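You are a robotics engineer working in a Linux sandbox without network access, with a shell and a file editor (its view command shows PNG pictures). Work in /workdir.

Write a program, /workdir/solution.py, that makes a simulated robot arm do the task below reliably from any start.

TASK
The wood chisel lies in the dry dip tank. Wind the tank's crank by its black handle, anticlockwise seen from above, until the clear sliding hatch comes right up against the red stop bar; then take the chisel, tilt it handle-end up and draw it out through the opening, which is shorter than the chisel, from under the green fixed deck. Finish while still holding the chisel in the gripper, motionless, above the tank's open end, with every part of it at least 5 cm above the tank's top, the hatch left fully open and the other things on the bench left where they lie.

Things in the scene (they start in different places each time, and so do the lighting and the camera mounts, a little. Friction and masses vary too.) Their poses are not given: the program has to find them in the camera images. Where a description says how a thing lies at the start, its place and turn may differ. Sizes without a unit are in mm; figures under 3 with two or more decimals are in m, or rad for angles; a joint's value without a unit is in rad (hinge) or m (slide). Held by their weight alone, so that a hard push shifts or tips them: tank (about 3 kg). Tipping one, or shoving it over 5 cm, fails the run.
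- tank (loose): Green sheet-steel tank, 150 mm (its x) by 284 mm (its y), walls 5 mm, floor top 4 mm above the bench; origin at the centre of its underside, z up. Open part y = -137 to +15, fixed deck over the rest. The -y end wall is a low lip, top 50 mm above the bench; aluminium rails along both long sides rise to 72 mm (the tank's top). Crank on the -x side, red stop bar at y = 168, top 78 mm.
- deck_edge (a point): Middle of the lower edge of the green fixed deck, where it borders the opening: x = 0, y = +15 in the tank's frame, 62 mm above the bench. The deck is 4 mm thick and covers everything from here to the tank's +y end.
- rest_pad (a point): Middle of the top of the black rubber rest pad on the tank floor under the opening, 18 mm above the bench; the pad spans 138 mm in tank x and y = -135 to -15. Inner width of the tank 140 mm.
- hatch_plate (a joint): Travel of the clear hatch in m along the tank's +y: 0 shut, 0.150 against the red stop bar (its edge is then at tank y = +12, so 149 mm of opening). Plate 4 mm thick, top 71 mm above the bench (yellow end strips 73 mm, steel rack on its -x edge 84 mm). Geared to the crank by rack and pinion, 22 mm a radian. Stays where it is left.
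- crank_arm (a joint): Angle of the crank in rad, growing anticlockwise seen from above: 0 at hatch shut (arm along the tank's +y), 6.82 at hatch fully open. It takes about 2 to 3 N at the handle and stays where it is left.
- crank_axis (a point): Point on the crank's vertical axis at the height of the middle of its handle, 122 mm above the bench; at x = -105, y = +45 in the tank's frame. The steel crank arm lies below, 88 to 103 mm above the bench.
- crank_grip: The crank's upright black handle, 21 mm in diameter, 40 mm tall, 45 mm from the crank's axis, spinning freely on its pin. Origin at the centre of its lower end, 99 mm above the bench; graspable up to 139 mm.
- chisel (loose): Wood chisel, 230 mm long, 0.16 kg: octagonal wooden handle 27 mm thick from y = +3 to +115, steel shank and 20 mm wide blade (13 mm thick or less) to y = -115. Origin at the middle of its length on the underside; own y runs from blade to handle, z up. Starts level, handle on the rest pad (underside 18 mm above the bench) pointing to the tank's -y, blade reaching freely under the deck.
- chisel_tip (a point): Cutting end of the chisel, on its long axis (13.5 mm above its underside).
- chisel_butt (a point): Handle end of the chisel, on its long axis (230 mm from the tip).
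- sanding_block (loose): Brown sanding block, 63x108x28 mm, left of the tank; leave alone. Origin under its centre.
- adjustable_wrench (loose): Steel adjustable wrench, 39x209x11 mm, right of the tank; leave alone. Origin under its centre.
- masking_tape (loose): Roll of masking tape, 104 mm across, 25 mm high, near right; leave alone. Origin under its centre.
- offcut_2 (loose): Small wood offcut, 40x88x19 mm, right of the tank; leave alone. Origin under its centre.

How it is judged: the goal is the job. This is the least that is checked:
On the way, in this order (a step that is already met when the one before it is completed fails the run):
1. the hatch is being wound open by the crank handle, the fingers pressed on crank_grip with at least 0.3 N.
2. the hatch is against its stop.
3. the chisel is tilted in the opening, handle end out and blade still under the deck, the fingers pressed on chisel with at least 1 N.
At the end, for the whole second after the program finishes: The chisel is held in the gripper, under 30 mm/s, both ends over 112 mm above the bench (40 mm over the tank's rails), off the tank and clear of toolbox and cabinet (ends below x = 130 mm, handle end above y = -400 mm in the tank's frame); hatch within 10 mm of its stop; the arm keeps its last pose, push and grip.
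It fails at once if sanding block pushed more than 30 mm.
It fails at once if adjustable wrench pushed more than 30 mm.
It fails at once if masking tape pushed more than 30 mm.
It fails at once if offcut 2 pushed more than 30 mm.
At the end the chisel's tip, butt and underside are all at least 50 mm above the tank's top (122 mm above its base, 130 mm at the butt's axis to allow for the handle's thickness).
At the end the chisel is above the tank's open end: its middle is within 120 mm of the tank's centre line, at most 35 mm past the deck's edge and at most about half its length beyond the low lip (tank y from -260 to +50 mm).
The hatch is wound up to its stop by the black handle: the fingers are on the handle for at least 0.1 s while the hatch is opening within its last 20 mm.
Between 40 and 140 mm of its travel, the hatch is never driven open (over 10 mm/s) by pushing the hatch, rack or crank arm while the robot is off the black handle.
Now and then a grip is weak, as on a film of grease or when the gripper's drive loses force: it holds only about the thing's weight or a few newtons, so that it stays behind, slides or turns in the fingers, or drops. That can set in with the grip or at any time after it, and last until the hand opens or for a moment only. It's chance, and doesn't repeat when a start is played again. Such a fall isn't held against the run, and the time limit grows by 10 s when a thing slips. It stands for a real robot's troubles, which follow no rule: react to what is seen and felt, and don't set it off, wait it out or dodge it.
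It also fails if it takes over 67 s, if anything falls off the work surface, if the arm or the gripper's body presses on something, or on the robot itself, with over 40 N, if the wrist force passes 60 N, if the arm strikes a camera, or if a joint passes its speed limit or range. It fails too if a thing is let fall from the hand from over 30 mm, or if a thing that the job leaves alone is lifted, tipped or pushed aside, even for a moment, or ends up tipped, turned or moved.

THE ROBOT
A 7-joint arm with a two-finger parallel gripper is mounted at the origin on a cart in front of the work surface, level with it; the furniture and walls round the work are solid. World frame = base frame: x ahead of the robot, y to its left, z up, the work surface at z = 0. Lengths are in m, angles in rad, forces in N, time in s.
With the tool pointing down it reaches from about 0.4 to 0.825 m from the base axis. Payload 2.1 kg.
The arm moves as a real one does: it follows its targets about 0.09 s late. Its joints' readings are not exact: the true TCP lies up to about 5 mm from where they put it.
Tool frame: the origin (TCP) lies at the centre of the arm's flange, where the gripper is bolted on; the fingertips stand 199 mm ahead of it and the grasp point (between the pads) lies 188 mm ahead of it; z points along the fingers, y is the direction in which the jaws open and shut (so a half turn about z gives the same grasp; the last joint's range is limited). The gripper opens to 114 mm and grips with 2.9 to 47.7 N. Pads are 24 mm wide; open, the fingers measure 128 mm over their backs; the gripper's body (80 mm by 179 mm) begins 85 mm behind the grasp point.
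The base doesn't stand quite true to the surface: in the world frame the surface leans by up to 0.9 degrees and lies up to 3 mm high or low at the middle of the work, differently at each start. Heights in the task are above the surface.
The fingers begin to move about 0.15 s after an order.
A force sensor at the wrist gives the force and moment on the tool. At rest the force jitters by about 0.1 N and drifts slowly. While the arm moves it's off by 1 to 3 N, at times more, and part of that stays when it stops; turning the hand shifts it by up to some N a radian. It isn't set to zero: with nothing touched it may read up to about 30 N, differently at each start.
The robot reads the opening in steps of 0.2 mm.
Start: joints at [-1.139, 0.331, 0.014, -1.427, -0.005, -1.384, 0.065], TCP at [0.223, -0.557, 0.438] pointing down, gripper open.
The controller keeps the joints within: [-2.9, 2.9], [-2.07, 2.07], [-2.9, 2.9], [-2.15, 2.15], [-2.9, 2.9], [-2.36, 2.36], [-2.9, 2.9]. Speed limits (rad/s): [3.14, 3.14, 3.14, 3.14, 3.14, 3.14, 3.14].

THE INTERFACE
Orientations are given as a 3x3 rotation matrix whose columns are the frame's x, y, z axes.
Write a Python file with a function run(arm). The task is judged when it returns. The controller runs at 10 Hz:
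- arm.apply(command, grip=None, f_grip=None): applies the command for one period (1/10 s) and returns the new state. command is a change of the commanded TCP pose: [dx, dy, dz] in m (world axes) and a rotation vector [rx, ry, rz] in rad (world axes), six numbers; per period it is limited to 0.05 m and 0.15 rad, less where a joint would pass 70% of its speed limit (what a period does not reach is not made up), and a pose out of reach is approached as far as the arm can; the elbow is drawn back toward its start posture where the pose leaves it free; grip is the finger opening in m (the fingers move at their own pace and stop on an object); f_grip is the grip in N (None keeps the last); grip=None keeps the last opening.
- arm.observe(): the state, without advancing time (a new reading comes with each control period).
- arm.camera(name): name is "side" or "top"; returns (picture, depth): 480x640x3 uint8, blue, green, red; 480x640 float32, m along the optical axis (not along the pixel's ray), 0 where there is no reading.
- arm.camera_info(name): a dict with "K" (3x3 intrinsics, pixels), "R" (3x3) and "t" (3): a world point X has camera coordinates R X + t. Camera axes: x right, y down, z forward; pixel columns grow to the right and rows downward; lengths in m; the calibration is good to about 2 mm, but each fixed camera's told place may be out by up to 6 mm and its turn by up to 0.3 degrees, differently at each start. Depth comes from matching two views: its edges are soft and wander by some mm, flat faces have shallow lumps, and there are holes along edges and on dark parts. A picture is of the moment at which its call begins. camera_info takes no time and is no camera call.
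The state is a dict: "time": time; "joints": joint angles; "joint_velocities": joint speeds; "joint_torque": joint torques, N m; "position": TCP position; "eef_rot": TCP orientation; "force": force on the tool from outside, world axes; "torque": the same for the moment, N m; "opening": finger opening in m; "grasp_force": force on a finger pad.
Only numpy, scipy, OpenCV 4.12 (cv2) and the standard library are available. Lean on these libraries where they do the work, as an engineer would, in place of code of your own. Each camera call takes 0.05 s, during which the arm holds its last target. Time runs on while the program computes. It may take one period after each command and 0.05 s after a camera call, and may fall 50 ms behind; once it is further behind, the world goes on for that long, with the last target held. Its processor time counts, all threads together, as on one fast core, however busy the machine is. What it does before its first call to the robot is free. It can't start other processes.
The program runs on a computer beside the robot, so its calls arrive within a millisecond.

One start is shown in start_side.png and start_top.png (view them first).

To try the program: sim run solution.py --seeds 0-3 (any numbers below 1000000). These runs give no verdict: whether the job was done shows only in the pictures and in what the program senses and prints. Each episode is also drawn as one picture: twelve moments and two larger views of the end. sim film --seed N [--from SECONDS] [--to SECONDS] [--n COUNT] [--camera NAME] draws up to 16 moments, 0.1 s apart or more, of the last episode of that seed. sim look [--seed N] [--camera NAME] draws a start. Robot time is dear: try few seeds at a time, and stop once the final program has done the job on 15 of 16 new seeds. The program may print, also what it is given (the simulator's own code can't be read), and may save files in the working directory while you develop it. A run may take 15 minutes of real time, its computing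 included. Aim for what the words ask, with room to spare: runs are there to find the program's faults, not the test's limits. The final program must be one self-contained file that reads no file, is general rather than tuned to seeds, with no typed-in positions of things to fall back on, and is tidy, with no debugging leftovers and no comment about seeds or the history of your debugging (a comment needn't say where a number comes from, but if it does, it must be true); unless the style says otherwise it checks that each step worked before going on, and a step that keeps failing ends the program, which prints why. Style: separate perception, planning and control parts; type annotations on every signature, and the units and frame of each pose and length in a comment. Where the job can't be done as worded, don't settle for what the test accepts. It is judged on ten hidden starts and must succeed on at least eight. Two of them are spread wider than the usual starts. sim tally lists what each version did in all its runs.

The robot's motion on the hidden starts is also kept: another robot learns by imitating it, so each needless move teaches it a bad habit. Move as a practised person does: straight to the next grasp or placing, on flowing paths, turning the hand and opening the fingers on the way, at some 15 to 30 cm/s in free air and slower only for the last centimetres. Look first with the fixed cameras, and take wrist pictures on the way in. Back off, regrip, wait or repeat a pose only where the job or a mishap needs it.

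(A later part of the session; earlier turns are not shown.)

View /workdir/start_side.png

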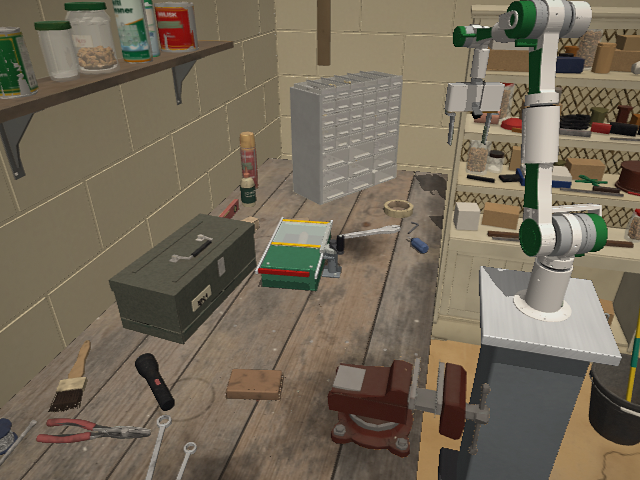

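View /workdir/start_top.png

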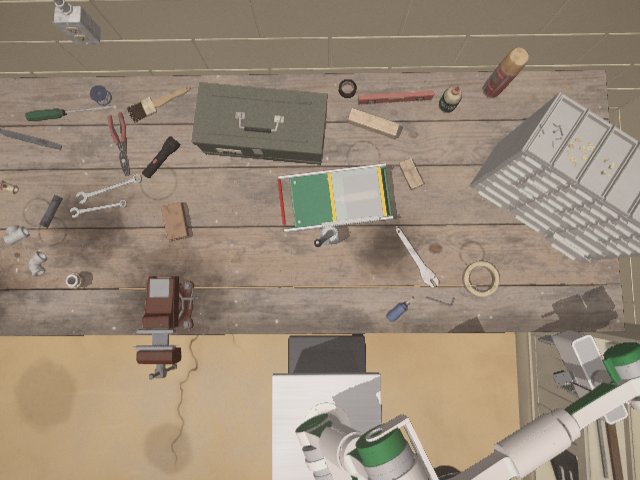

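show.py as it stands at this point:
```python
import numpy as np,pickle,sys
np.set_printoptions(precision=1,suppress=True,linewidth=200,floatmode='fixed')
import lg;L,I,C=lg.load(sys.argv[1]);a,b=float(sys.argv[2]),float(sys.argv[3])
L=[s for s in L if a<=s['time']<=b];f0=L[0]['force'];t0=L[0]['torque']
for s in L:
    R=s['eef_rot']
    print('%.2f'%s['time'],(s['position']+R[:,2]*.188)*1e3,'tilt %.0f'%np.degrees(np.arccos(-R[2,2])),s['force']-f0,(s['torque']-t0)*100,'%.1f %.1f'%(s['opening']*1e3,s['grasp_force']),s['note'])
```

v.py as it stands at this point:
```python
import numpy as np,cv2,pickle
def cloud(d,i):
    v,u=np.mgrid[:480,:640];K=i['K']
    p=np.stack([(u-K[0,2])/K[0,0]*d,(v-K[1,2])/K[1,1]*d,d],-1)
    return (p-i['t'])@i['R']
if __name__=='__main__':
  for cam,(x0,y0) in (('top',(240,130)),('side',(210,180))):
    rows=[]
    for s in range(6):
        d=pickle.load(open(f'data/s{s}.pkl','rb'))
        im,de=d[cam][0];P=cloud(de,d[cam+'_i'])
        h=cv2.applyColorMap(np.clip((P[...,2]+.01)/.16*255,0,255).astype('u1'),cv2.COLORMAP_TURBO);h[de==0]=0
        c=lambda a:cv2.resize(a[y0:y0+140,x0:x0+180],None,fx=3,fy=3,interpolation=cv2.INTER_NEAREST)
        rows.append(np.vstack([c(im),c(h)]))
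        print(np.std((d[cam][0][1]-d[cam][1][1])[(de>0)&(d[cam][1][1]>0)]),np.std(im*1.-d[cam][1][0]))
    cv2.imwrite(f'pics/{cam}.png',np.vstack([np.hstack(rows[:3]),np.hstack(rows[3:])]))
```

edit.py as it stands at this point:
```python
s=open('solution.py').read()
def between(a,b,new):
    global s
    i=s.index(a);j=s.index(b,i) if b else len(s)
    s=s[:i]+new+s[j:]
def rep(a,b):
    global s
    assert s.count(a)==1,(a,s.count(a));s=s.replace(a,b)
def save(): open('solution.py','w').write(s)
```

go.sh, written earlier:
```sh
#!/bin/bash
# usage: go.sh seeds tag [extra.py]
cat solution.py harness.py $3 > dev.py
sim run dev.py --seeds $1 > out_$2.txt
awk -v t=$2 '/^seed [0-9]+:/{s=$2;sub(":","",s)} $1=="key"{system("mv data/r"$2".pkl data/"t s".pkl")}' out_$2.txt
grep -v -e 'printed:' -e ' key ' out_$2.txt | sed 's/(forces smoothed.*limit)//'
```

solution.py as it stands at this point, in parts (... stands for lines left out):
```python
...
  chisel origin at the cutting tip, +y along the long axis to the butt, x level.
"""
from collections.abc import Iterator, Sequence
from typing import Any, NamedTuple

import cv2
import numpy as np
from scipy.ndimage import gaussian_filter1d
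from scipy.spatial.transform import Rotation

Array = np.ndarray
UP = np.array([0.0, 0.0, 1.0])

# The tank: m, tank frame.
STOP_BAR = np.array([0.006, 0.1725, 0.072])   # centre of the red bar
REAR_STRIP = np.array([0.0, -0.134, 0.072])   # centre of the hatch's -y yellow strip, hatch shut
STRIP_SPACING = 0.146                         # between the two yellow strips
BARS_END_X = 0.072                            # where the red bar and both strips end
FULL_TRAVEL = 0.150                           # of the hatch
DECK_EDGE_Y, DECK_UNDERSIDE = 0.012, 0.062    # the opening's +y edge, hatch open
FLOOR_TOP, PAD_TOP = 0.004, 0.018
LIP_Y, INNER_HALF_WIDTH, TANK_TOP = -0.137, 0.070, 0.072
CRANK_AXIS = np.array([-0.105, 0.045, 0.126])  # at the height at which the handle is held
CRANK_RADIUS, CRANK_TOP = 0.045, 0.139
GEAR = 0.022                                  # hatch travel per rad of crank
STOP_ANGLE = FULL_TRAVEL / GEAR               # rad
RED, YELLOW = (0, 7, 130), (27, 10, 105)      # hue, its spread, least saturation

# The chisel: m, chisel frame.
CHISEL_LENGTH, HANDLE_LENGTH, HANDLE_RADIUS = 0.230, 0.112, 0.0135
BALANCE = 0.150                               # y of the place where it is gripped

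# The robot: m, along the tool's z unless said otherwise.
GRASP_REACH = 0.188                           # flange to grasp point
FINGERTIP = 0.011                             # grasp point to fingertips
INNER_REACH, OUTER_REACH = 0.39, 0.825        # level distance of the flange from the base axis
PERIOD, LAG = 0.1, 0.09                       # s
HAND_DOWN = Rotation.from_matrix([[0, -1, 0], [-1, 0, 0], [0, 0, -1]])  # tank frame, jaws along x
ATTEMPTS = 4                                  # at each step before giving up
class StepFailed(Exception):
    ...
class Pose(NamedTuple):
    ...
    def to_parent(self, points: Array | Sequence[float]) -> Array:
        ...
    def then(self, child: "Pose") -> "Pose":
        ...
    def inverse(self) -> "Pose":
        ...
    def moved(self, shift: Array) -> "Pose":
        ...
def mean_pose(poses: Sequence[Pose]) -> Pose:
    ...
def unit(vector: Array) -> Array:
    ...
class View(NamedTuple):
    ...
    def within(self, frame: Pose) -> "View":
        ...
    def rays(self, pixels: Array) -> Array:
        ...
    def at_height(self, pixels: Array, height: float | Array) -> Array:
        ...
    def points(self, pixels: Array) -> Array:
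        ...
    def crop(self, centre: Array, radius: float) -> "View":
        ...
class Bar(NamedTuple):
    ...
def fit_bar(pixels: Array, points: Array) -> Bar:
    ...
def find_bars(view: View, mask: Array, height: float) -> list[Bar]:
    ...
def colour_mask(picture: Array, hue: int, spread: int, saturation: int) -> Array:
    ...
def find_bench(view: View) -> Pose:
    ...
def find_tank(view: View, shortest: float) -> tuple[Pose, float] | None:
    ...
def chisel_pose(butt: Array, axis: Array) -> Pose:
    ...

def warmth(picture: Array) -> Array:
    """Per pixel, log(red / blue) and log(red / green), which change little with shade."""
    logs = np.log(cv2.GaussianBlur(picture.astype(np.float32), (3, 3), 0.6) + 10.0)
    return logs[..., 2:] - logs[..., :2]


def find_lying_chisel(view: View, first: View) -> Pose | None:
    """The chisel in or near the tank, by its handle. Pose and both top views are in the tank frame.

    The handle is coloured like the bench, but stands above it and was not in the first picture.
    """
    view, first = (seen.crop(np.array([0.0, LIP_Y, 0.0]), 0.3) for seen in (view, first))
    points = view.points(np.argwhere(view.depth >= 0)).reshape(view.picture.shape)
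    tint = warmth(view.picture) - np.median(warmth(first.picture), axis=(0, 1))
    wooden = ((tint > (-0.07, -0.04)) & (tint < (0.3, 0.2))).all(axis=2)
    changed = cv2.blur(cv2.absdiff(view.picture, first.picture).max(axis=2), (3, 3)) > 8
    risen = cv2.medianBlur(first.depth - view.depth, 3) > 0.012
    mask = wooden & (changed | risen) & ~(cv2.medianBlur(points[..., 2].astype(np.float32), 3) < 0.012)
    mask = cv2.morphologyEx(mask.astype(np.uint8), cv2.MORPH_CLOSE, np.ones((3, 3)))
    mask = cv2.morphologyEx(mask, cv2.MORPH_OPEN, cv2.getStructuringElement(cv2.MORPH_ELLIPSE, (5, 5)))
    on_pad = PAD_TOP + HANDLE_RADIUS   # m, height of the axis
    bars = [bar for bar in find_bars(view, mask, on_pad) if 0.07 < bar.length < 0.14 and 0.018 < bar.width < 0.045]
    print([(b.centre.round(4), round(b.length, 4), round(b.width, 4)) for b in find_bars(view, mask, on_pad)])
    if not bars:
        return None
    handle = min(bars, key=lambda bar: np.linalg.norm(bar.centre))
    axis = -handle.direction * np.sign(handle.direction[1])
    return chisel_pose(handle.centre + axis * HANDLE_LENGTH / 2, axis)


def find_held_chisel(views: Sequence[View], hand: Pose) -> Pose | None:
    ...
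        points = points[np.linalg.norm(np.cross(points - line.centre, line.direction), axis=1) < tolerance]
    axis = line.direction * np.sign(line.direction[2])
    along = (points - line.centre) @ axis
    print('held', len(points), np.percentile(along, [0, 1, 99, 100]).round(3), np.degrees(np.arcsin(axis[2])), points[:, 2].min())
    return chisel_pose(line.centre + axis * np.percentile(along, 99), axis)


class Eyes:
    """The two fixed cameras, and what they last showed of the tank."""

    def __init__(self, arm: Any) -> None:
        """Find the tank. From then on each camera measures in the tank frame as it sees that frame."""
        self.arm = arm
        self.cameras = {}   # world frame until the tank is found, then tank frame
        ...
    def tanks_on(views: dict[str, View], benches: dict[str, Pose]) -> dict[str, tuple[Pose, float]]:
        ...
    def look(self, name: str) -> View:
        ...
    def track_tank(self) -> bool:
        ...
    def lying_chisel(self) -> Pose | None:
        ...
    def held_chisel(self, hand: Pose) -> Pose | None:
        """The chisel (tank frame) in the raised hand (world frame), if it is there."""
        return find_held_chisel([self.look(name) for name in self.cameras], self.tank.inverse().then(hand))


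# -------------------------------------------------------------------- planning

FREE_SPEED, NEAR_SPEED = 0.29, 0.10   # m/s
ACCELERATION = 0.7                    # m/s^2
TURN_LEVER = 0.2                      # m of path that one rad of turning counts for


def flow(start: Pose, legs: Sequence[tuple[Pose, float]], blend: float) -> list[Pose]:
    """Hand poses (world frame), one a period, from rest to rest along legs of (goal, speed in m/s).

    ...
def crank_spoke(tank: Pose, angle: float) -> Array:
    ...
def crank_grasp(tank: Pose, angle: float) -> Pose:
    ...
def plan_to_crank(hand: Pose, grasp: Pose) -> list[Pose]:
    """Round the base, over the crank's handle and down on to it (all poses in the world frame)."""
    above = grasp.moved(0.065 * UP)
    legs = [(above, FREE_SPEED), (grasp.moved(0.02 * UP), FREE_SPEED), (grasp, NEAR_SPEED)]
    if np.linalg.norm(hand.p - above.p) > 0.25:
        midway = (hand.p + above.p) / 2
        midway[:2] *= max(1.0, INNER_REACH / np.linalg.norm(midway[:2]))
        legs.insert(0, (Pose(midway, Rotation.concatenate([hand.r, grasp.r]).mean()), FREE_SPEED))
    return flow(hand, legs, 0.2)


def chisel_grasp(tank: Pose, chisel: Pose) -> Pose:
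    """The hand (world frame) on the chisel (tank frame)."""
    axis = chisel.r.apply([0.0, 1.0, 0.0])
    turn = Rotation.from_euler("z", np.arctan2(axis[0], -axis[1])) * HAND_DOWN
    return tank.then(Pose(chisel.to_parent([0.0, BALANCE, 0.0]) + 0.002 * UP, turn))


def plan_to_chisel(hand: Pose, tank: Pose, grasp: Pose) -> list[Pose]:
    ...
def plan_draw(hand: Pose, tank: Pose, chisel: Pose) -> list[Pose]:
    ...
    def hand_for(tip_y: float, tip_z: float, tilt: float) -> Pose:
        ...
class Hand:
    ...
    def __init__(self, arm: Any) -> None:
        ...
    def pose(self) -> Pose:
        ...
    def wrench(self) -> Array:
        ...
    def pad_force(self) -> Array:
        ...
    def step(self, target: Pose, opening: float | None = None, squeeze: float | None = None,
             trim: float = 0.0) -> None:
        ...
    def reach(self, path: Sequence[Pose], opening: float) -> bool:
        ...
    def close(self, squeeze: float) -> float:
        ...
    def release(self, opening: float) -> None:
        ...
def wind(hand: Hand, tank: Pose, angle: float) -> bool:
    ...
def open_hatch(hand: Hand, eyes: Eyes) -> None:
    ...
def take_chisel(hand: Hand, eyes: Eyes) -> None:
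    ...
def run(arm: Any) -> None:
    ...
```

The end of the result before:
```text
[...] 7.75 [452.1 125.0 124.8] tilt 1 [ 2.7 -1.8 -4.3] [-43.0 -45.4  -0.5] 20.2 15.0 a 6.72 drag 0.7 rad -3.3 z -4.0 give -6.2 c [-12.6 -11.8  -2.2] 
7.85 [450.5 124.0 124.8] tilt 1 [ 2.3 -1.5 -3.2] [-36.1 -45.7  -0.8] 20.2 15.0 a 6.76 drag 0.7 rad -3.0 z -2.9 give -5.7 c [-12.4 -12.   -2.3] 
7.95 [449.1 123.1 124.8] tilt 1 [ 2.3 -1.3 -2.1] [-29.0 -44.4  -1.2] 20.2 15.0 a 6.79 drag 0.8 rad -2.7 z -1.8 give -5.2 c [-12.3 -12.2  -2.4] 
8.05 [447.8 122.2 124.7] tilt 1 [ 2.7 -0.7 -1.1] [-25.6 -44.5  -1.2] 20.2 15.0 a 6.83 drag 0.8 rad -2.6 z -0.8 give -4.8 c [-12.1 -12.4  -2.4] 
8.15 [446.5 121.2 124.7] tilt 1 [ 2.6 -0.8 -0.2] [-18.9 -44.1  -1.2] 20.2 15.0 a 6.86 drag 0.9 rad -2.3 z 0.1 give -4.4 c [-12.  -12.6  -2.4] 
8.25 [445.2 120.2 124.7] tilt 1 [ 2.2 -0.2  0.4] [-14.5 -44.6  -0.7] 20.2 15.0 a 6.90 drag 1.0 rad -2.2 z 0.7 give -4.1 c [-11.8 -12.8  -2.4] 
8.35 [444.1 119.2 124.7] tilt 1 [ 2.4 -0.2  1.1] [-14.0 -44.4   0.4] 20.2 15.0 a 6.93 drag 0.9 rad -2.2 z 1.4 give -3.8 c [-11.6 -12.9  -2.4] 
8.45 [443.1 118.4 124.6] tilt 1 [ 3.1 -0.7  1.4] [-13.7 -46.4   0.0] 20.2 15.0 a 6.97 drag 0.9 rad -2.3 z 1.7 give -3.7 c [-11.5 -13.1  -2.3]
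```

```bash
cd /workdir; for n in 3 4 5; do python3 show.py n$n 3 9 | grep ' a ' | cut -d']' -f4- | awk 'NR%3==0 || $4>6.55'; echo; done
cat > a4.py <<'E'
import numpy as np,cv2,lg,sys
from v import cloud
out=[]
for n in sys.argv[1:]:
    L,I,C=lg.load(n);c=np.full((500,640,3),255,'u1')
    for g in range(0,640,100):c[g%500]=220;c[:,g]=220
    for (k,cam,(im,d)),col in zip(I[-2:],((0,0,255),(255,0,0))):
        s=L[k-1];q=(cloud(d,C[cam])-s['position'])@s['eef_rot']-[0,0,.188]
        m=(d>0)&(abs(q[...,1])<.025)
        for p in q[m]:cv2.circle(c,(int(400+p[0]*2e3),int(200+p[2]*2e3)),1,col,-1)
    cv2.line(c,(100,204),(560,204),(0,180,0));out.append(c)
while len(out)%3:out.append(out[0]*0)
cv2.imwrite('pics/e.png',np.vstack([np.hstack(out[i:i+3]) for i in range(0,len(out),3)]))
E
python3 a4.py n1 n2 n3 n4 n5
```

View /workdir/pics/e.png

```text
 20.2 15.0 a 1.30 drag 2.1 rad 3.7 z -5.7 give 3.1 c [-3.4 -2.8 -0.5] 
 20.2 15.0 a 1.90 drag 1.9 rad 0.6 z -8.1 give 2.4 c [-3.9 -2.8 -1.4] 
 20.2 15.0 a 2.50 drag 2.4 rad -1.0 z -4.9 give 0.3 c [-3.8 -2.7 -2. ] 
 20.2 15.0 a 3.10 drag 3.0 rad -0.7 z 0.4 give -0.3 c [-3.8 -2.6 -2.1] 
 20.2 15.0 a 3.70 drag 3.1 rad -2.9 z 3.7 give -2.7 c [-4.  -1.8 -1.8] 
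 20.2 15.0 a 4.30 drag 2.6 rad -2.9 z 4.1 give -3.4 c [-4.5 -1.4 -1.4] 
 20.2 15.0 a 4.90 drag 2.5 rad 0.3 z 0.4 give -2.2 c [-4.9 -1.3 -1.1] 
 20.2 15.0 a 5.50 drag 1.8 rad -3.1 z 2.3 give -2.3 c [-5.2 -1.5 -1. ] 
 20.2 15.0 a 6.10 drag 1.3 rad -1.6 z -0.2 give -3.1 c [-5.6 -2.2 -0.9] 
 20.2 15.0 a 6.57 drag 1.0 rad -1.1 z -1.8 give -2.3 c [-5.6 -2.6 -1. ] 
 20.2 15.0 a 6.64 drag 1.0 rad -1.2 z -1.1 give -2.1 c [-5.5 -2.7 -1.1] 
 20.2 15.0 a 6.69 drag 1.0 rad -1.2 z -0.9 give -2.1 c [-5.5 -2.8 -1.1] 
 20.2 15.0 a 6.73 drag 0.9 rad -0.8 z -0.6 give -1.8 c [-5.4 -2.9 -1.1] 
 20.2 15.0 a 6.77 drag 1.0 rad -1.0 z -0.9 give -1.7 c [-5.4 -3.  -1.2] 
 20.2 15.0 a 6.80 drag 1.0 rad -0.9 z -0.2 give -1.6 c [-5.3 -3.  -1.2] 
 20.2 15.0 a 6.84 drag 1.0 rad -1.0 z -0.2 give -1.6 c [-5.3 -3.1 -1.2] 
 20.2 15.0 a 6.87 drag 1.0 rad -1.0 z -0.0 give -1.5 c [-5.2 -3.2 -1.2] 
 20.2 15.0 a 6.91 drag 4.0 rad -0.8 z -2.3 give -1.4 c [-5.2 -3.3 -1.3] 

 20.2 15.0 a 1.29 drag 2.7 rad 3.7 z -5.3 give 3.0 c [-0.4 -0.2 -0.3] 
 20.2 15.0 a 1.89 drag 2.3 rad -0.1 z -7.3 give 2.6 c [-1.1 -0.1 -1. ] 
 20.2 15.0 a 2.49 drag 2.5 rad -0.0 z -1.9 give 0.4 c [-0.9 -0.1 -1.5] 
 20.2 15.0 a 3.09 drag 2.8 rad -0.8 z 0.2 give -0.1 c [-0.9 -0.  -1.6] 
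 20.2 15.0 a 3.69 drag 2.7 rad -1.8 z 2.2 give -2.0 c [-1.1  0.6 -1.3] 
 20.2 15.0 a 4.29 drag 2.2 rad -2.6 z 3.8 give -3.2 c [-1.7  1.  -0.9] 
 20.2 15.0 a 4.89 drag 2.3 rad -0.1 z -0.2 give -1.5 c [-1.8  1.  -0.9] 
 20.2 15.0 a 5.49 drag 2.2 rad -4.5 z 3.2 give -3.8 c [-2.6  0.5 -0.6] 
 20.2 15.0 a 6.09 drag 1.7 rad -2.1 z -1.1 give -3.5 c [-2.9 -0.1 -0.6] 
 20.2 15.0 a 6.56 drag 1.1 rad -1.5 z -1.6 give -2.6 c [-2.8 -0.5 -0.8] 
 20.2 15.0 a 6.64 drag 1.1 rad -1.6 z -1.8 give -2.6 c [-2.7 -0.6 -0.8] 
 20.2 15.0 a 6.69 drag 1.2 rad -1.1 z -1.9 give -2.3 c [-2.7 -0.7 -0.9] 
 20.2 15.0 a 6.73 drag 1.2 rad -1.6 z -1.9 give -2.3 c [-2.6 -0.9 -1. ] 
 20.2 15.0 a 6.76 drag 1.2 rad -1.7 z -1.5 give -2.4 c [-2.5 -1.  -1.1] 
 20.2 15.0 a 6.80 drag 1.1 rad -1.8 z -1.5 give -2.5 c [-2.4 -1.2 -1.1] 
 20.2 15.0 a 6.83 drag 1.1 rad -0.2 z -0.4 give -1.8 c [-2.4 -1.2 -1.1] 
 20.2 15.0 a 6.87 drag 1.2 rad -1.1 z -1.0 give -1.7 c [-2.3 -1.3 -1.2] 
 20.2 15.0 a 6.90 drag 2.4 rad -0.5 z -1.6 give -1.5 c [-2.3 -1.3 -1.2] 
 20.2 15.0 a 6.94 drag 4.3 rad -0.9 z -2.4 give -1.4 c [-2.2 -1.4 -1.3] 

 20.2 15.0 a 1.36 drag 2.4 rad 4.8 z -4.1 give 5.4 c [-2.   0.5 -0.2] 
 20.2 15.0 a 1.96 drag 2.3 rad -0.6 z -7.1 give 2.0 c [-2.1  0.6 -0.9] 
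 20.2 15.0 a 2.56 drag 2.5 rad 0.4 z -3.3 give 0.5 c [-2.   0.6 -1.5] 
 20.2 15.0 a 3.16 drag 2.9 rad -1.7 z -1.4 give -0.6 c [-2.   0.8 -1.8] 
 20.2 15.0 a 3.76 drag 2.6 rad -2.0 z -0.2 give -2.7 c [-2.2  1.5 -1.8] 
 20.2 15.0 a 4.36 drag 2.4 rad -2.0 z -0.4 give -2.8 c [-2.6  1.9 -1.8] 
 20.2 15.0 a 4.96 drag 2.3 rad -3.6 z 3.0 give -2.6 c [-3.   1.8 -1.8] 
 20.2 15.0 a 5.56 drag 1.8 rad -2.4 z 2.0 give -4.0 c [-3.9  1.4 -1.4] 
 20.2 15.0 a 6.16 drag 1.3 rad -1.4 z 0.1 give -3.2 c [-4.2  0.9 -1.3] 
 20.2 15.0 a 6.59 drag 1.2 rad -1.8 z 0.1 give -2.8 c [-4.1  0.3 -1.4] 
 20.2 15.0 a 6.66 drag 1.2 rad -1.9 z 0.6 give -2.8 c [-4.1  0.2 -1.3] 
 20.2 15.0 a 6.71 drag 1.2 rad -1.6 z 1.2 give -2.7 c [-4.   0.  -1.3] 
 20.2 15.0 a 6.74 drag 1.1 rad -1.7 z 0.8 give -2.6 c [-3.9 -0.1 -1.3] 
 20.2 15.0 a 6.78 drag 1.2 rad -0.8 z 1.1 give -2.2 c [-3.9 -0.2 -1.2] 
 20.2 15.0 a 6.81 drag 1.4 rad -1.2 z 1.0 give -2.1 c [-3.8 -0.3 -1.2] 
 20.2 15.0 a 6.85 drag 1.2 rad -0.4 z 1.7 give -1.6 c [-3.8 -0.3 -1.1] 
 20.2 15.0 a 6.88 drag 1.2 rad 0.3 z 2.2 give -1.0 c [-3.8 -0.3 -1. ] 
 20.2 15.0 a 6.92 drag 3.9 rad -0.2 z -0.4 give -0.8 c [-3.8 -0.3 -1. ]
```

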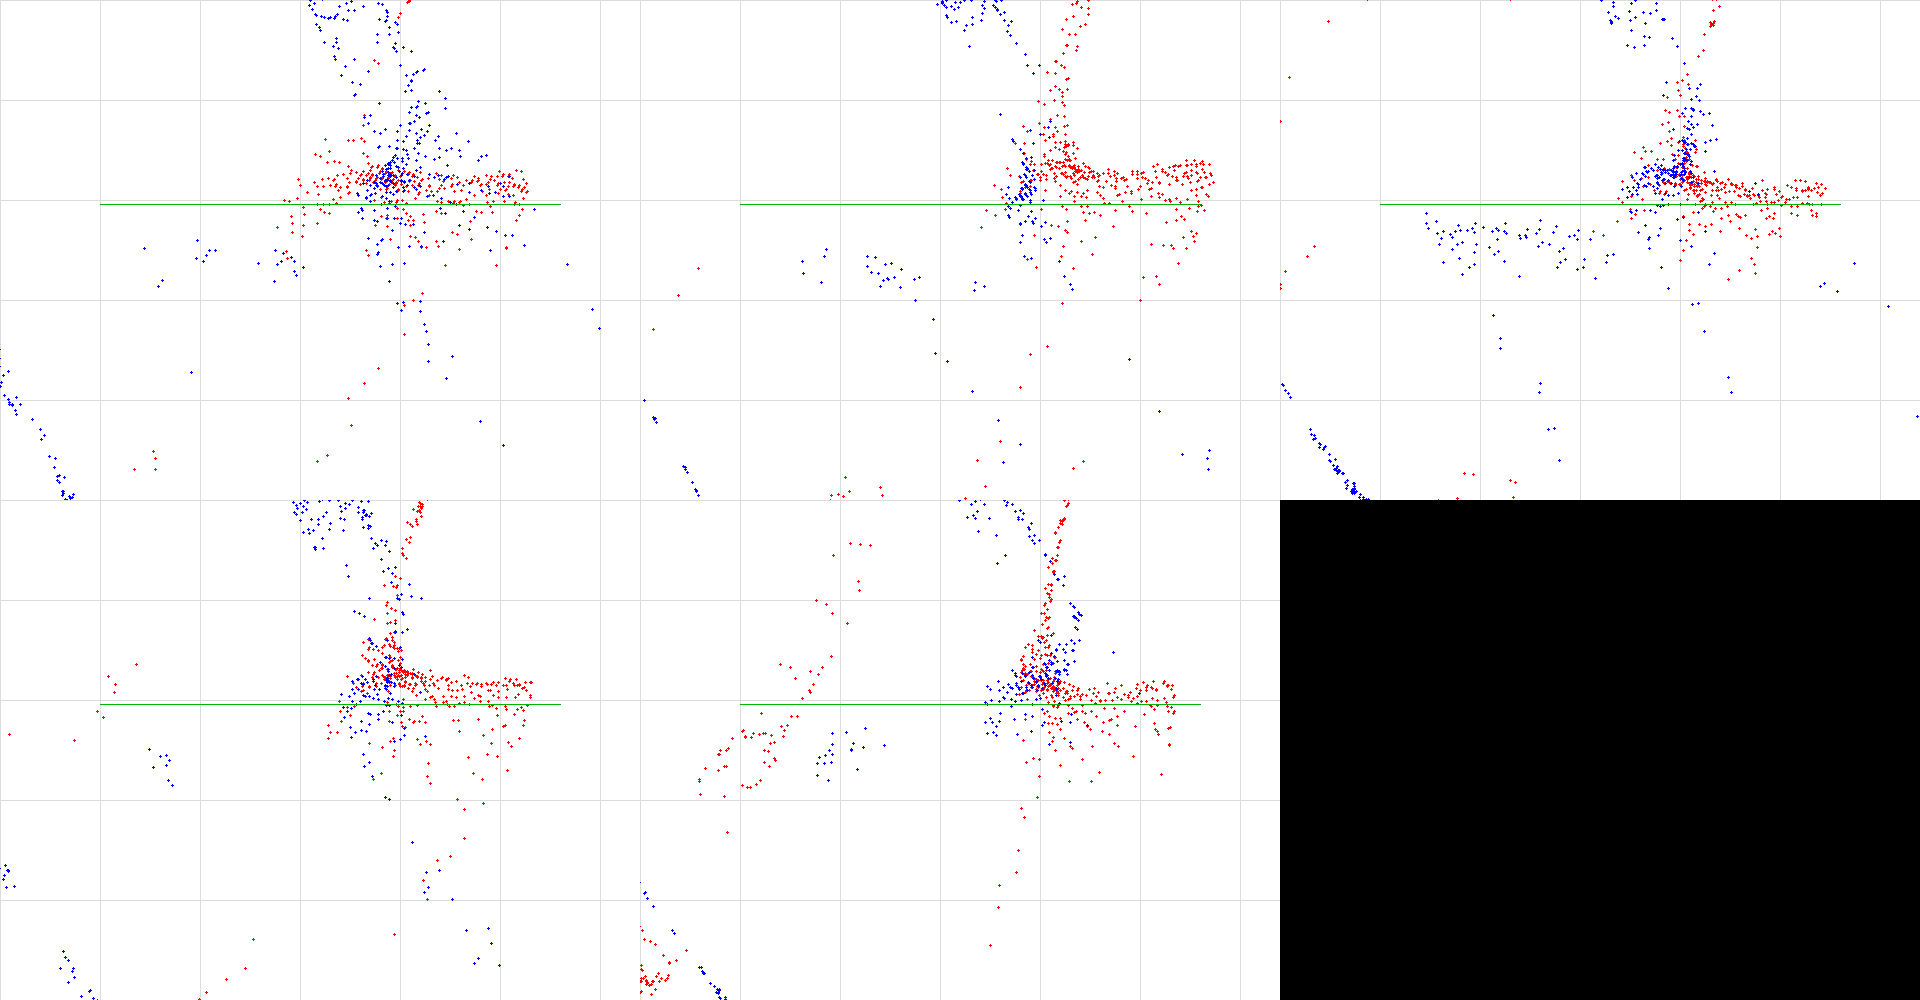

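```bash
cd /workdir; cat > e2.py <<'E'
from edit import *
between("def find_lying_chisel(","class Eyes:",'''def handle_mask(view: View, first: View) -> Array:
    """Pixels that are coloured like the wooden bench, but stand above it and differ from the first view."""
    heights = view.points(np.argwhere(view.depth >= 0))[:, 2].reshape(view.depth.shape)   # m, tank frame
    raised = cv2.medianBlur(np.nan_to_num(heights, nan=1.0).astype(np.float32), 3) > 0.012
    tint = warmth(view.picture) - np.median(warmth(first.picture), axis=(0, 1))
    wooden = ((tint > (-0.07, -0.04)) & (tint < (0.3, 0.2))).all(axis=2)
    risen = cv2.medianBlur(first.depth - view.depth, 3) > 0.012
    mask = (wooden & raised & (changed(view, first) | risen)).astype(np.uint8)
    mask = cv2.morphologyEx(mask, cv2.MORPH_CLOSE, np.ones((3, 3)))
    return cv2.morphologyEx(mask, cv2.MORPH_OPEN, cv2.getStructuringElement(cv2.MORPH_ELLIPSE, (5, 5)))


def changed(view: View, first: View) -> Array:
    """Pixels whose colour differs between two views from one camera."""
    return cv2.blur(cv2.absdiff(view.picture, first.picture).max(axis=2), (3, 3)) > 8


def find_lying_chisel(view: View, first: View) -> Pose | None:
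    """The chisel in or near the tank, by its handle. The pose and both top views are in the tank frame."""
    view, first = (seen.crop(np.array([0.0, LIP_Y, 0.0]), 0.3) for seen in (view, first))
    on_pad = PAD_TOP + HANDLE_RADIUS   # m, height of the axis
    bars = [bar for bar in find_bars(view, handle_mask(view, first), on_pad)
            if 0.07 < bar.length < 0.14 and 0.02 < bar.width < 0.05]
    if not bars:
        return None
    handle = min(bars, key=lambda bar: np.hypot(bar.centre[0], bar.centre[1] - LIP_Y / 2))
    axis = -handle.direction * np.sign(handle.direction[1])

    offsets = view.at_height(handle.pixels, on_pad) - handle.centre
    along, across, tops = offsets @ axis, offsets @ np.cross(axis, UP), view.points(handle.pixels)[:, 2]
    ridge = (np.abs(across) < 0.007) & (np.abs(along) < 0.4 * handle.length) & np.isfinite(tops)
    if ridge.sum() < 20:
        return None
    slope, top = theilslopes(tops[ridge], along[ridge], method="joint")[:2]
    height = top - RIDGE_HEIGHT
    print('handle', handle.centre.round(4), 'L %.3f W %.3f slope %.2f h %.4f yaw %.1f' % (handle.length, handle.width, slope, height, np.degrees(np.arctan2(axis[0], -axis[1]))))
    inside = abs(handle.centre[0]) < INNER_HALF_WIDTH and handle.centre[1] - handle.length / 2 > LIP_Y
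    if inside and abs(slope) < 0.2 and abs(height - on_pad) < 0.012:
        slope, height = 0.0, on_pad
    centre, axis = view.at_height(handle.pixels, height).mean(axis=0), unit(axis + slope * UP)
    # Measured from the butt, since the hatch may hide the handle's other end.
    return chisel_pose(centre + axis * min(handle.length * np.hypot(1, slope), HANDLE_LENGTH) / 2, axis)


def find_held_chisel(view: View, hand: Pose) -> Pose | None:
    """The chisel in the raised hand, by the handle that sticks out. Top view and poses: tank frame."""
    view = view.crop(hand.p, 0.15)
    x, y, z = hand.inverse().to_parent(view.points(np.argwhere(view.depth > 0))).T   # m, hand frame
    reach = np.hypot(x, z)
    beside_fingers = x > 0.02 - 0.3 * np.minimum(z, 0.0)
    handle = beside_fingers & (np.abs(y) < 0.022) & (reach > 0.03) & (reach < HANDLE_LENGTH)
    if handle.sum() < 25:
        return None
    x, z, reach = x[handle], z[handle], reach[handle]
    # Depth sags towards a thing's edges, so the handle's top is found among its higher points.
    turn = np.percentile(np.arctan2(-z, x) - np.arcsin(RIDGE_HEIGHT / reach), 75)
    near_axis = np.abs(x * np.sin(turn) + z * np.cos(turn)) < 2 * HANDLE_RADIUS
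    length = np.max((x * np.cos(turn) - z * np.sin(turn))[near_axis])
    print('held n %d turn %.1f length %.3f' % (len(x), np.degrees(turn), length))
    axis = hand.r.apply([np.cos(turn), 0.0, -np.sin(turn)])
    return chisel_pose(hand.p + length * axis, axis)


''')
rep("from scipy.ndimage import gaussian_filter1d\nfrom scipy.spatial.transform import Rotation\n","from scipy.spatial.transform import Rotation\nfrom scipy.stats import theilslopes\n")
rep("BALANCE = 0.150 ","RIDGE_HEIGHT = 0.010                          # of the handle's top over its axis, as soft depth shows it\nBALANCE = 0.150 ")
rep("find_held_chisel([self.look(name) for name in self.cameras],",'find_held_chisel(self.look("top"),')
between("def chisel_grasp(",None,'''def yaw_and_tilt(chisel: Pose) -> tuple[float, float]:
    """The chisel's yaw from the tank's -y and its handle-up tilt (rad), from its pose in the tank frame."""
    x, y, z = chisel.r.apply([0.0, 1.0, 0.0])
    return np.arctan2(x, -y), np.arcsin(z)


def chisel_grasp(tank: Pose, chisel: Pose) -> tuple[Pose, float]:
    """The hand (world frame) on the chisel (tank frame), and an opening (m) that clears the walls."""
    yaw, tilt = yaw_and_tilt(chisel)
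    point = chisel.to_parent([0.0, BALANCE, 0.002])
    room = abs(INNER_HALF_WIDTH - abs(point[0])) - 0.013 if point[1] > LIP_Y - 0.02 else OPEN   # m
    turn = Rotation.from_euler("ZX", [yaw, -np.clip(tilt, -0.3, DRAW_TILT)]) * HAND_DOWN
    return tank.then(Pose(point, turn)), float(np.clip(2 * room, 0.034, OPEN))


def plan_across(hand: Pose, tank: Pose, goal: Pose) -> list[Pose]:
    """Up clear of the crank, across, and along the fingers to a goal (all poses in the world frame)."""
    clear = tank.p[2] + CRANK_TOP + FINGERTIP + 0.025   # m, world z
    run_in = max(clear - 0.03 - goal.p[2], 0.0)         # m
    legs = [(hand.moved((clear - hand.p[2]) * UP), FREE_SPEED)] if hand.p[2] < clear else []
    legs.append((Pose(goal.to_parent(-run_in * UP), goal.r), FREE_SPEED))
    if run_in:
        legs += [(Pose(goal.to_parent(-0.12 * run_in * UP), goal.r), 0.2), (goal, TOUCH_SPEED)]
    return flow(hand, legs, 0.04)


def lookout(tank: Pose) -> Pose:
    """A hand pose (world frame) above the crank, from which the arm does not hide the opening."""
    return crank_grasp(tank, STOP_ANGLE).moved(0.07 * UP)


def plan_draw(hand: Pose, tank: Pose, chisel: Pose) -> list[Pose]:
    """Hand poses (world frame) that tilt the held chisel (tank frame), draw it out and lift it.

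    The tip stays just over the floor while the tilt grows as far as the deck's edge allows.
    Then the chisel slides out along its own axis and rises through the opening.
    """
    hold = tank.then(chisel).inverse().then(hand)   # the hand in the chisel frame
    yaw, start_tilt = yaw_and_tilt(chisel)
    start_x, start_y, start_z = chisel.p            # m, tank frame, as are the next three lines
    low, gate = FLOOR_TOP + 0.014, DECK_UNDERSIDE - 0.017   # the axis at the tip and at the deck's edge
    steep_y = DECK_EDGE_Y + (gate - low) / np.tan(DRAW_TILT)
    out_y = DECK_EDGE_Y - 0.02

    def tip_x(tip_y: float) -> float:
        """Tank x (m) of the tip once it is drawn back to a tank y (m)."""
        return start_x + (start_y - tip_y) * np.tan(yaw)

    def hand_for(tip: Sequence[float], heading: float, tilt: float) -> Pose:
        """The hand (world frame) for a tip position (m, tank frame), a yaw and a tilt (rad)."""
        return tank.then(Pose(np.array(tip), Rotation.from_euler("ZX", [np.pi + heading, tilt]))).then(hold)

    if start_y > out_y and start_z < DECK_UNDERSIDE:
        stages = [(y, low, np.arctan2(gate - low, y - DECK_EDGE_Y))
                  for y in np.linspace(start_y, steep_y, 4) if start_y > steep_y]
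        stages.append((out_y, low + (min(start_y, steep_y) - out_y) * np.tan(DRAW_TILT), DRAW_TILT))
        legs = [(hand_for((tip_x(y), y, z), yaw, max(tilt, start_tilt)), 0.16) for y, z, tilt in stages]
        end_x = tip_x(out_y)
    else:
        rise = max(TANK_TOP + 0.04 - min(start_z, chisel.to_parent([0.0, CHISEL_LENGTH, 0.0])[2]), 0.02)
        legs, end_x = [(hand.moved(rise * UP), 0.16)], start_x
    end = hand_for((np.clip(end_x, -0.04, 0.04), out_y, HOLD_HEIGHT), np.clip(yaw, -0.25, 0.25), DRAW_TILT)
    return flow(hand, legs + [(end, 0.2)], 0.025)


# --------------------------------------------------------------------- control

CRANK_GRIP, CHISEL_GRIP = 15.0, 40.0   # N


class Hand:
    """Drives the grasp point along poses in the world frame and reads the hand's senses."""

    def __init__(self, arm: Any) -> None:
        self.arm = arm
        self.state = arm.observe()
        self.target = self.pose          # world frame
        self.stride = np.zeros(6)        # the flange's last planned move: m and rad, world axes
        self.rest_wrench = self.wrench   # what the wrist sensor read when last free

    @property
    def pose(self) -> Pose:
        """Where the joints say the hand is, world frame."""
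        turn = Rotation.from_matrix(self.state["eef_rot"])
        return Pose(self.state["position"] + turn.apply(GRASP_REACH * UP), turn)

    @property
    def wrench(self) -> Array:
        """The wrist sensor's raw force (N) and moment (N m), world axes."""
        return np.r_[self.state["force"], self.state["torque"]]

    @property
    def pad_force(self) -> Array:
        """Force on the pads (N, world axes). Across the fingers it comes from the less noisy moment."""
        force, moment = np.split(self.wrench - self.rest_wrench, 2)
        fingers = self.state["eef_rot"][:, 2]
        return np.cross(moment, fingers) / GRASP_REACH + (force @ fingers) * fingers

    def spans(self, thickness: float) -> bool:
        """Whether the fingers stand as they would on a thing of this thickness (m)."""
        return abs(self.state["opening"] - thickness) < 0.005

    def presses(self, squeeze: float) -> bool:
        """Whether the pads feel a fair part of the grip (N) that was ordered."""
        return self.state["grasp_force"] > 0.4 * squeeze

    def step(self, target: Pose, opening: float | None = None, squeeze: float | None = None,
             trim: float = 0.0) -> None:
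        """One period towards a pose (world frame), with an opening (m) and a grip (N).

        The arm takes only changes of pose, so a share `trim` of its standing error is made up as well.
        """
        flange = self.target.to_parent(-GRASP_REACH * UP)
        stride = np.r_[target.to_parent(-GRASP_REACH * UP) - flange, (target.r * self.target.r.inv()).as_rotvec()]
        behind = np.r_[flange - self.state["position"], (self.target.r * self.pose.r.inv()).as_rotvec()]
        error = behind - self.stride * LAG / PERIOD
        self.state = self.arm.apply(stride + trim * error, grip=opening, f_grip=squeeze)
        self.target, self.stride = target, stride

    def follow(self, path: Sequence[Pose], opening: float | None = None, squeeze: float | None = None) -> int:
        """Follow a path (world frame) with an opening (m) and return how many poses were left undone.

        It stops on meeting something, and, if a grip (N) is to be kept, when that grip fails.
        """
        wrenches = [self.wrench]
        for done, pose in enumerate(path):
            self.step(pose, opening, trim=0.1 if opening else 0.0)
            self.rest_wrench = np.median(wrenches[-7:], axis=0)
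            if np.linalg.norm(self.pad_force) > (6.0 if opening else 12.0):
                self.step(self.pose)
                return len(path) - done
            if squeeze and not self.presses(squeeze):
                return len(path) - done
            wrenches.append(self.wrench)
        return 0

    def arrive(self, path: Sequence[Pose], opening: float) -> bool:
        """Go to a grasp (world frame) with an opening (m). Touching down just short of it will do."""
        if self.follow(path, opening):
            self.step(self.pose.moved(0.002 * UP))
        return bool(np.linalg.norm(self.target.p - path[-1].p) < 0.009)

    def close(self, squeeze: float) -> None:
        """Shut the fingers with a grip (N) until they stop."""
        for tick in range(15):
            before = self.state["opening"]
            self.step(self.target, 0.0, squeeze)
            if self.state["grasp_force"] > 0.9 * squeeze or (tick >= 2 and before - self.state["opening"] < 0.001):
                break

    def release(self, opening: float) -> None:
        """Open the fingers to an opening (m), and return once they are most of the way there."""
        for _ in range(10):
            self.step(self.target, opening)
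            if self.state["opening"] > min(0.9 * opening, 0.033):
                break


def wind(hand: Hand, tank: Pose, angle: float) -> None:
    """Turn the held crank from an angle (rad) until its stop is felt or the handle is lost.

    The tank (world frame) slides easily, so the circle yields to radial force, and the hand
    rests lightly on the handle so as not to take weight off the tank.
    """
    centre = hand.pose.p - CRANK_RADIUS * crank_spoke(tank, angle)   # m, world frame
    rate, give, drags = 0.0, 0.0, [3.0]   # rad/s; m added to the radius; N against the turning
    while angle < STOP_ANGLE + 0.25 and hand.spans(CRANK_THICKNESS):
        rate = min(rate + 0.5, 2.2, max(0.4, 3.0 * (STOP_ANGLE + 0.05 - angle)))
        angle += rate * PERIOD
        hand.step(Pose(centre + (CRANK_RADIUS + give) * crank_spoke(tank, angle), hand.target.r))
        spoke, push = crank_spoke(tank, angle - rate * LAG), hand.pad_force
        drag, outward = -push @ np.cross(UP, spoke), push @ spoke
        centre = centre + 0.0001 * outward * spoke + 0.00005 * (push[2] - 3.0) * UP
        give = 0.7 * give + 0.00045 * outward
        hand.arm.note('a %.2f drag %.1f rad %.1f z %.1f give %.1f c %s' % (angle, drag, outward, push[2], give * 1e3, (1e3 * (centre - tank.to_parent(CRANK_AXIS))).round(1)))
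        at_stop = angle > STOP_ANGLE - 0.1 and drag > np.median(drags[-5:]) + 1.3
        if at_stop or np.linalg.norm(push) > 20.0:
            break
        drags.append(drag)


def wind_to_stop(hand: Hand, eyes: Eyes) -> bool:
    """Wind for as long as the handle stays in the fingers; True once the hatch is seen at its stop."""
    eyes.track_tank()   # shutting the fingers turns the crank a little
    for _ in range(2):
        wind(hand, eyes.tank, eyes.travel / GEAR)
        if not (hand.spans(CRANK_THICKNESS) and eyes.track_tank()):
            return False
        if eyes.travel > FULL_TRAVEL - 0.0015:
            return True
    return False


def open_hatch(hand: Hand, eyes: Eyes) -> None:
    """Wind the hatch up to its stop and let go of the crank."""
    for _ in range(ATTEMPTS):
        done = False
        if hand.arrive(plan_to_crank(hand.target, crank_grasp(eyes.tank, eyes.travel / GEAR)), OPEN):
            hand.close(CRANK_GRIP)
            done = hand.spans(CRANK_THICKNESS) and wind_to_stop(hand, eyes)
        hand.release(OPEN)
        if done:
            return
        print("The crank was missed or lost short of the stop.")
        hand.follow(flow(hand.target, [(hand.target.moved(0.065 * UP), FREE_SPEED)], 0.0), OPEN)
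        if not eyes.track_tank():
            step_aside(hand, eyes)
    raise StepFailed("the hatch would not wind up to its stop")


def step_aside(hand: Hand, eyes: Eyes) -> None:
    """Take the empty hand out of the cameras' way and look at the tank again."""
    hand.follow(plan_across(hand.target, eyes.tank, lookout(eyes.tank)))
    eyes.track_tank()


def lay_back(hand: Hand, way_out: Sequence[Pose], opening: float) -> None:
    """Retrace the hand's poses (world frame) if the chisel is still in it, and open to an opening (m)."""
    way_back = flow(hand.target, [(pose, 0.16) for pose in way_out[::3][::-1]], 0.02)
    wrench = hand.wrench
    for pose in way_back:
        if hand.state["opening"] < 0.003 or np.linalg.norm((hand.wrench - wrench)[:3]) > 12.0:
            break
        hand.step(pose)
    hand.release(opening)


def hold_clear(hand: Hand, eyes: Eyes) -> bool:
    """Check the raised chisel, lifting it more if it hangs low in the fingers; False if it is gone."""
    for _ in range(ATTEMPTS):
        hand.step(hand.target)
        if hand.state["opening"] < 0.003:
            return False
        chisel = eyes.held_chisel(hand.pose)
        # With no handle showing, all of the chisel may be hanging below the fingers.
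        tip_height = chisel.p[2] if chisel else hand.pose.p[2] - eyes.tank.p[2] - CHISEL_LENGTH   # m, tank z
        print('tip', tip_height, hand.state['opening'], hand.state['grasp_force'])
        if tip_height < LEAST_HEIGHT:
            hand.follow(flow(hand.target, [(hand.target.moved((HOLD_HEIGHT - tip_height) * UP), 0.2)], 0.0))
        elif hand.presses(CHISEL_GRIP):
            return True
    return False


def fetch_chisel(hand: Hand, eyes: Eyes) -> str | None:
    """One try at taking the chisel out. Returns what went wrong, with the hand empty, or else None."""
    chisel = eyes.lying_chisel()
    if chisel is None:
        return "the chisel's handle is not to be seen"
    grasp, opening = chisel_grasp(eyes.tank, chisel)
    if not hand.arrive(plan_across(hand.target, eyes.tank, grasp), opening):
        return "the fingers met something on the way to the chisel"
    hand.close(CHISEL_GRIP)
    if hand.spans(2 * HANDLE_RADIUS) and not hand.presses(CHISEL_GRIP):
        hand.release(opening)
        hand.close(CHISEL_GRIP)
    if not (hand.spans(2 * HANDLE_RADIUS) and hand.presses(CHISEL_GRIP)):
        hand.release(opening)
        return "the fingers got no grip on the chisel's handle"
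    path = [hand.target, *plan_draw(hand.target, eyes.tank, chisel)]
    undone = hand.follow(path[1:], squeeze=CHISEL_GRIP)
    if not undone and hold_clear(hand, eyes):
        return None
    lay_back(hand, path[:len(path) - undone], opening)
    return "the chisel slipped or caught on its way out"


def do_job(hand: Hand, eyes: Eyes) -> None:
    """Open the hatch and take the chisel out, going back over whatever a mishap undoes."""
    for _ in range(ATTEMPTS):
        if eyes.travel < FULL_TRAVEL - 0.005:
            open_hatch(hand, eyes)
        trouble = fetch_chisel(hand, eyes)
        if trouble is None:
            return
        print(f"Mishap: {trouble}.")
        step_aside(hand, eyes)
    raise StepFailed(trouble)


def run(arm: Any) -> None:
    """Do the job, or print why it could not be done."""
    try:
        do_job(Hand(arm), Eyes(arm))
    except StepFailed as reason:
        print(f"Stopped: {reason}.")
    else:
        print("Done: the hatch is open and the chisel is held above the tank.")
''')
rep("FREE_SPEED, NEAR_SPEED = 0.29, 0.10   # m/s\n","FREE_SPEED, TOUCH_SPEED = 0.29, 0.05  # m/s\nOPEN = 0.055                          # m between the pads on the way to a grasp\nDRAW_TILT = np.radians(32)            # of the chisel as it leaves the tank\nHOLD_HEIGHT = TANK_TOP + 0.095        # m, tank z planned for the chisel's tip at the end\nLEAST_HEIGHT = TANK_TOP + 0.065       # m, tank z at which the tip must at least be seen then\n")
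rep("(grasp.moved(0.02 * UP), FREE_SPEED), (grasp, NEAR_SPEED)]","(grasp.moved(0.015 * UP), FREE_SPEED), (grasp, 0.07)]")
rep("CRANK_RADIUS, CRANK_TOP = 0.045, 0.139","CRANK_RADIUS, CRANK_TOP, CRANK_THICKNESS = 0.045, 0.139, 0.021")
save()
E
python3 e2.py; ./go.sh 2,6-12 n
```

```text
seed 2: ran (14.6 s)
  peaks : {'wrist_N': 6.54, 'joint_speed': 0.25}
    track top [-1.1  0.   0. ] 0.11 0.0073
    track top [1.7 0.4 0. ] -0.11 0.1506
    handle [ 0.0048 -0.0614  0.0315] L 0.110 W 0.032 slope -0.01 h 0.0340 yaw 0.2
    held n 115 turn 2.4 length 0.076
    tip 0.16078365635129793 0.026418 39.28081647058207
    Done: the hatch is open and the chisel is held above the tank.
    end t 13.2
seed 6: ran (14.4 s)
  peaks : {'wrist_N': 36.49, 'joint_speed': 0.26}
    track top [ 1.3  0.2 -0. ] -0.03 0.0151
    track top [0.1 0.1 0. ] 0.07 0.1504
    Mishap: the chisel's handle is not to be seen.
    track top [-2.   0.1  0. ] 0.41 0.1504
    Mishap: the chisel's handle is not to be seen.
    track top [ 0.4 -0.1  0. ] 0.01 0.1506
    handle [-0.2338  0.1097  0.0315] L 0.080 W 0.036 slope -0.70 h -0.0318 yaw -13.6
    Mishap: the fingers met something on the way to the chisel.
    track top [0.2 0.3 0. ] -0.06 0.1502
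    Mishap: the chisel's handle is not to be seen.
    track top [-1.  -0.1 -0. ] 0.12 0.1504
    Stopped: the chisel's handle is not to be seen.
    end t 13.1
seed 7: ran (14.7 s)
  peaks : {'wrist_N': 6.11, 'joint_speed': 0.27}
    track top [0.8 0.  0. ] -0.04 0.0064
    track top [-0.3  0.7  0. ] 0.07 0.1506
    handle [-0.0119 -0.0668  0.0315] L 0.110 W 0.032 slope 0.05 h 0.0277 yaw 0.2
    held n 130 turn -3.2 length 0.077
    tip 0.17364424879753484 0.026418 39.96875481214374
    Done: the hatch is open and the chisel is held above the tank.
    end t 13.3
seed 8: ran (14.6 s)
  peaks : {'wrist_N': 7.15, 'joint_speed': 0.26}
    track top [0.3 0.  0. ] -0.07 0.0064
    track top [0.8 0.5 0. ] -0.07 0.1503
    handle [ 0.0063 -0.065   0.0315] L 0.102 W 0.033 slope -0.05 h 0.0292 yaw -0.2
    held n 130 turn -3.4 length 0.077
    tip 0.17443674245695948 0.026418 39.99853424029425
    Done: the hatch is open and the chisel is held above the tank.
    end t 13.2
seed 9: ran (14.9 s)
  peaks : {'wrist_N': 10.69, 'joint_speed': 0.23}
    track top [ 1.3 -0.1  0. ] -0.76 0.0002
    track top [0.8 0.5 0. ] -0.34 0.1501
    handle [ 0.0123 -0.0598  0.0315] L 0.103 W 0.032 slope -0.04 h 0.0307 yaw 1.7
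    held n 97 turn 4.7 length 0.072
    tip 0.15316950591152648 0.026418 39.403191653919265
    Done: the hatch is open and the chisel is held above the tank.
    end t 13.6
seed 10: ran (10.8 s)
  peaks : {'wrist_N': 6.72, 'joint_speed': 0.27}
    track top [0.3 0.1 0. ] -0.0 0.0101
    track top [0.8 0.3 0. ] -0.06 0.1504
    Mishap: the chisel's handle is not to be seen.
    track top [-1.4  0.1  0. ] 0.15 0.1504
    Mishap: the chisel's handle is not to be seen.
    track top [0.8 0.  0. ] 0.0 0.1503
    Mishap: the chisel's handle is not to be seen.
    track top [-0.3 -0.  -0. ] 0.04 0.1504
    Mishap: the chisel's handle is not to be seen.
    track top [0.2 0.  0. ] -0.07 0.1503
    Stopped: the chisel's handle is not to be seen.
    end t 9.4
seed 11: ran (14.2 s)
  peaks : {'wrist_N': 7.12, 'joint_speed': 0.3}
    track top [-0.5  0.   0. ] 0.01 0.0178
    track top [1.3 0.5 0. ] -0.17 0.1508
    handle [-0.0109 -0.0553  0.0315] L 0.110 W 0.029 slope -0.07 h 0.0307 yaw -2.7
    held n 143 turn -9.3 length 0.076
    tip 0.18798217751828444 0.026418 40.00033326912671
    Done: the hatch is open and the chisel is held above the tank.
    end t 12.8
seed 12: ran (14.9 s)
  peaks : {'wrist_N': 7.42, 'joint_speed': 0.31}
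    track top [-0.1  0.1  0. ] -0.02 0.0141
    track top [ 0.5  0.8 -0. ] 0.07 0.1506
    handle [-0.007  -0.0654  0.0315] L 0.108 W 0.030 slope 0.11 h 0.0307 yaw -2.4
    held n 118 turn 0.6 length 0.074
    tip 0.16245427251664357 0.026196 39.99503184284549
    Done: the hatch is open and the chisel is held above the tank.
    end t 13.6
seed 2 drawn, picture: /workdir/pics/film_23_2.png
seed 6 drawn, picture: /workdir/pics/film_23_6.png
seed 7 drawn, picture: /workdir/pics/film_23_7.png
seed 8 drawn, picture: /workdir/pics/film_23_8.png
seed 9 drawn, picture: /workdir/pics/film_23_9.png
seed 10 drawn, picture: /workdir/pics/film_23_10.png
seed 11 drawn, picture: /workdir/pics/film_23_11.png
seed 12 drawn, picture: /workdir/pics/film_23_12.png
8 run
```

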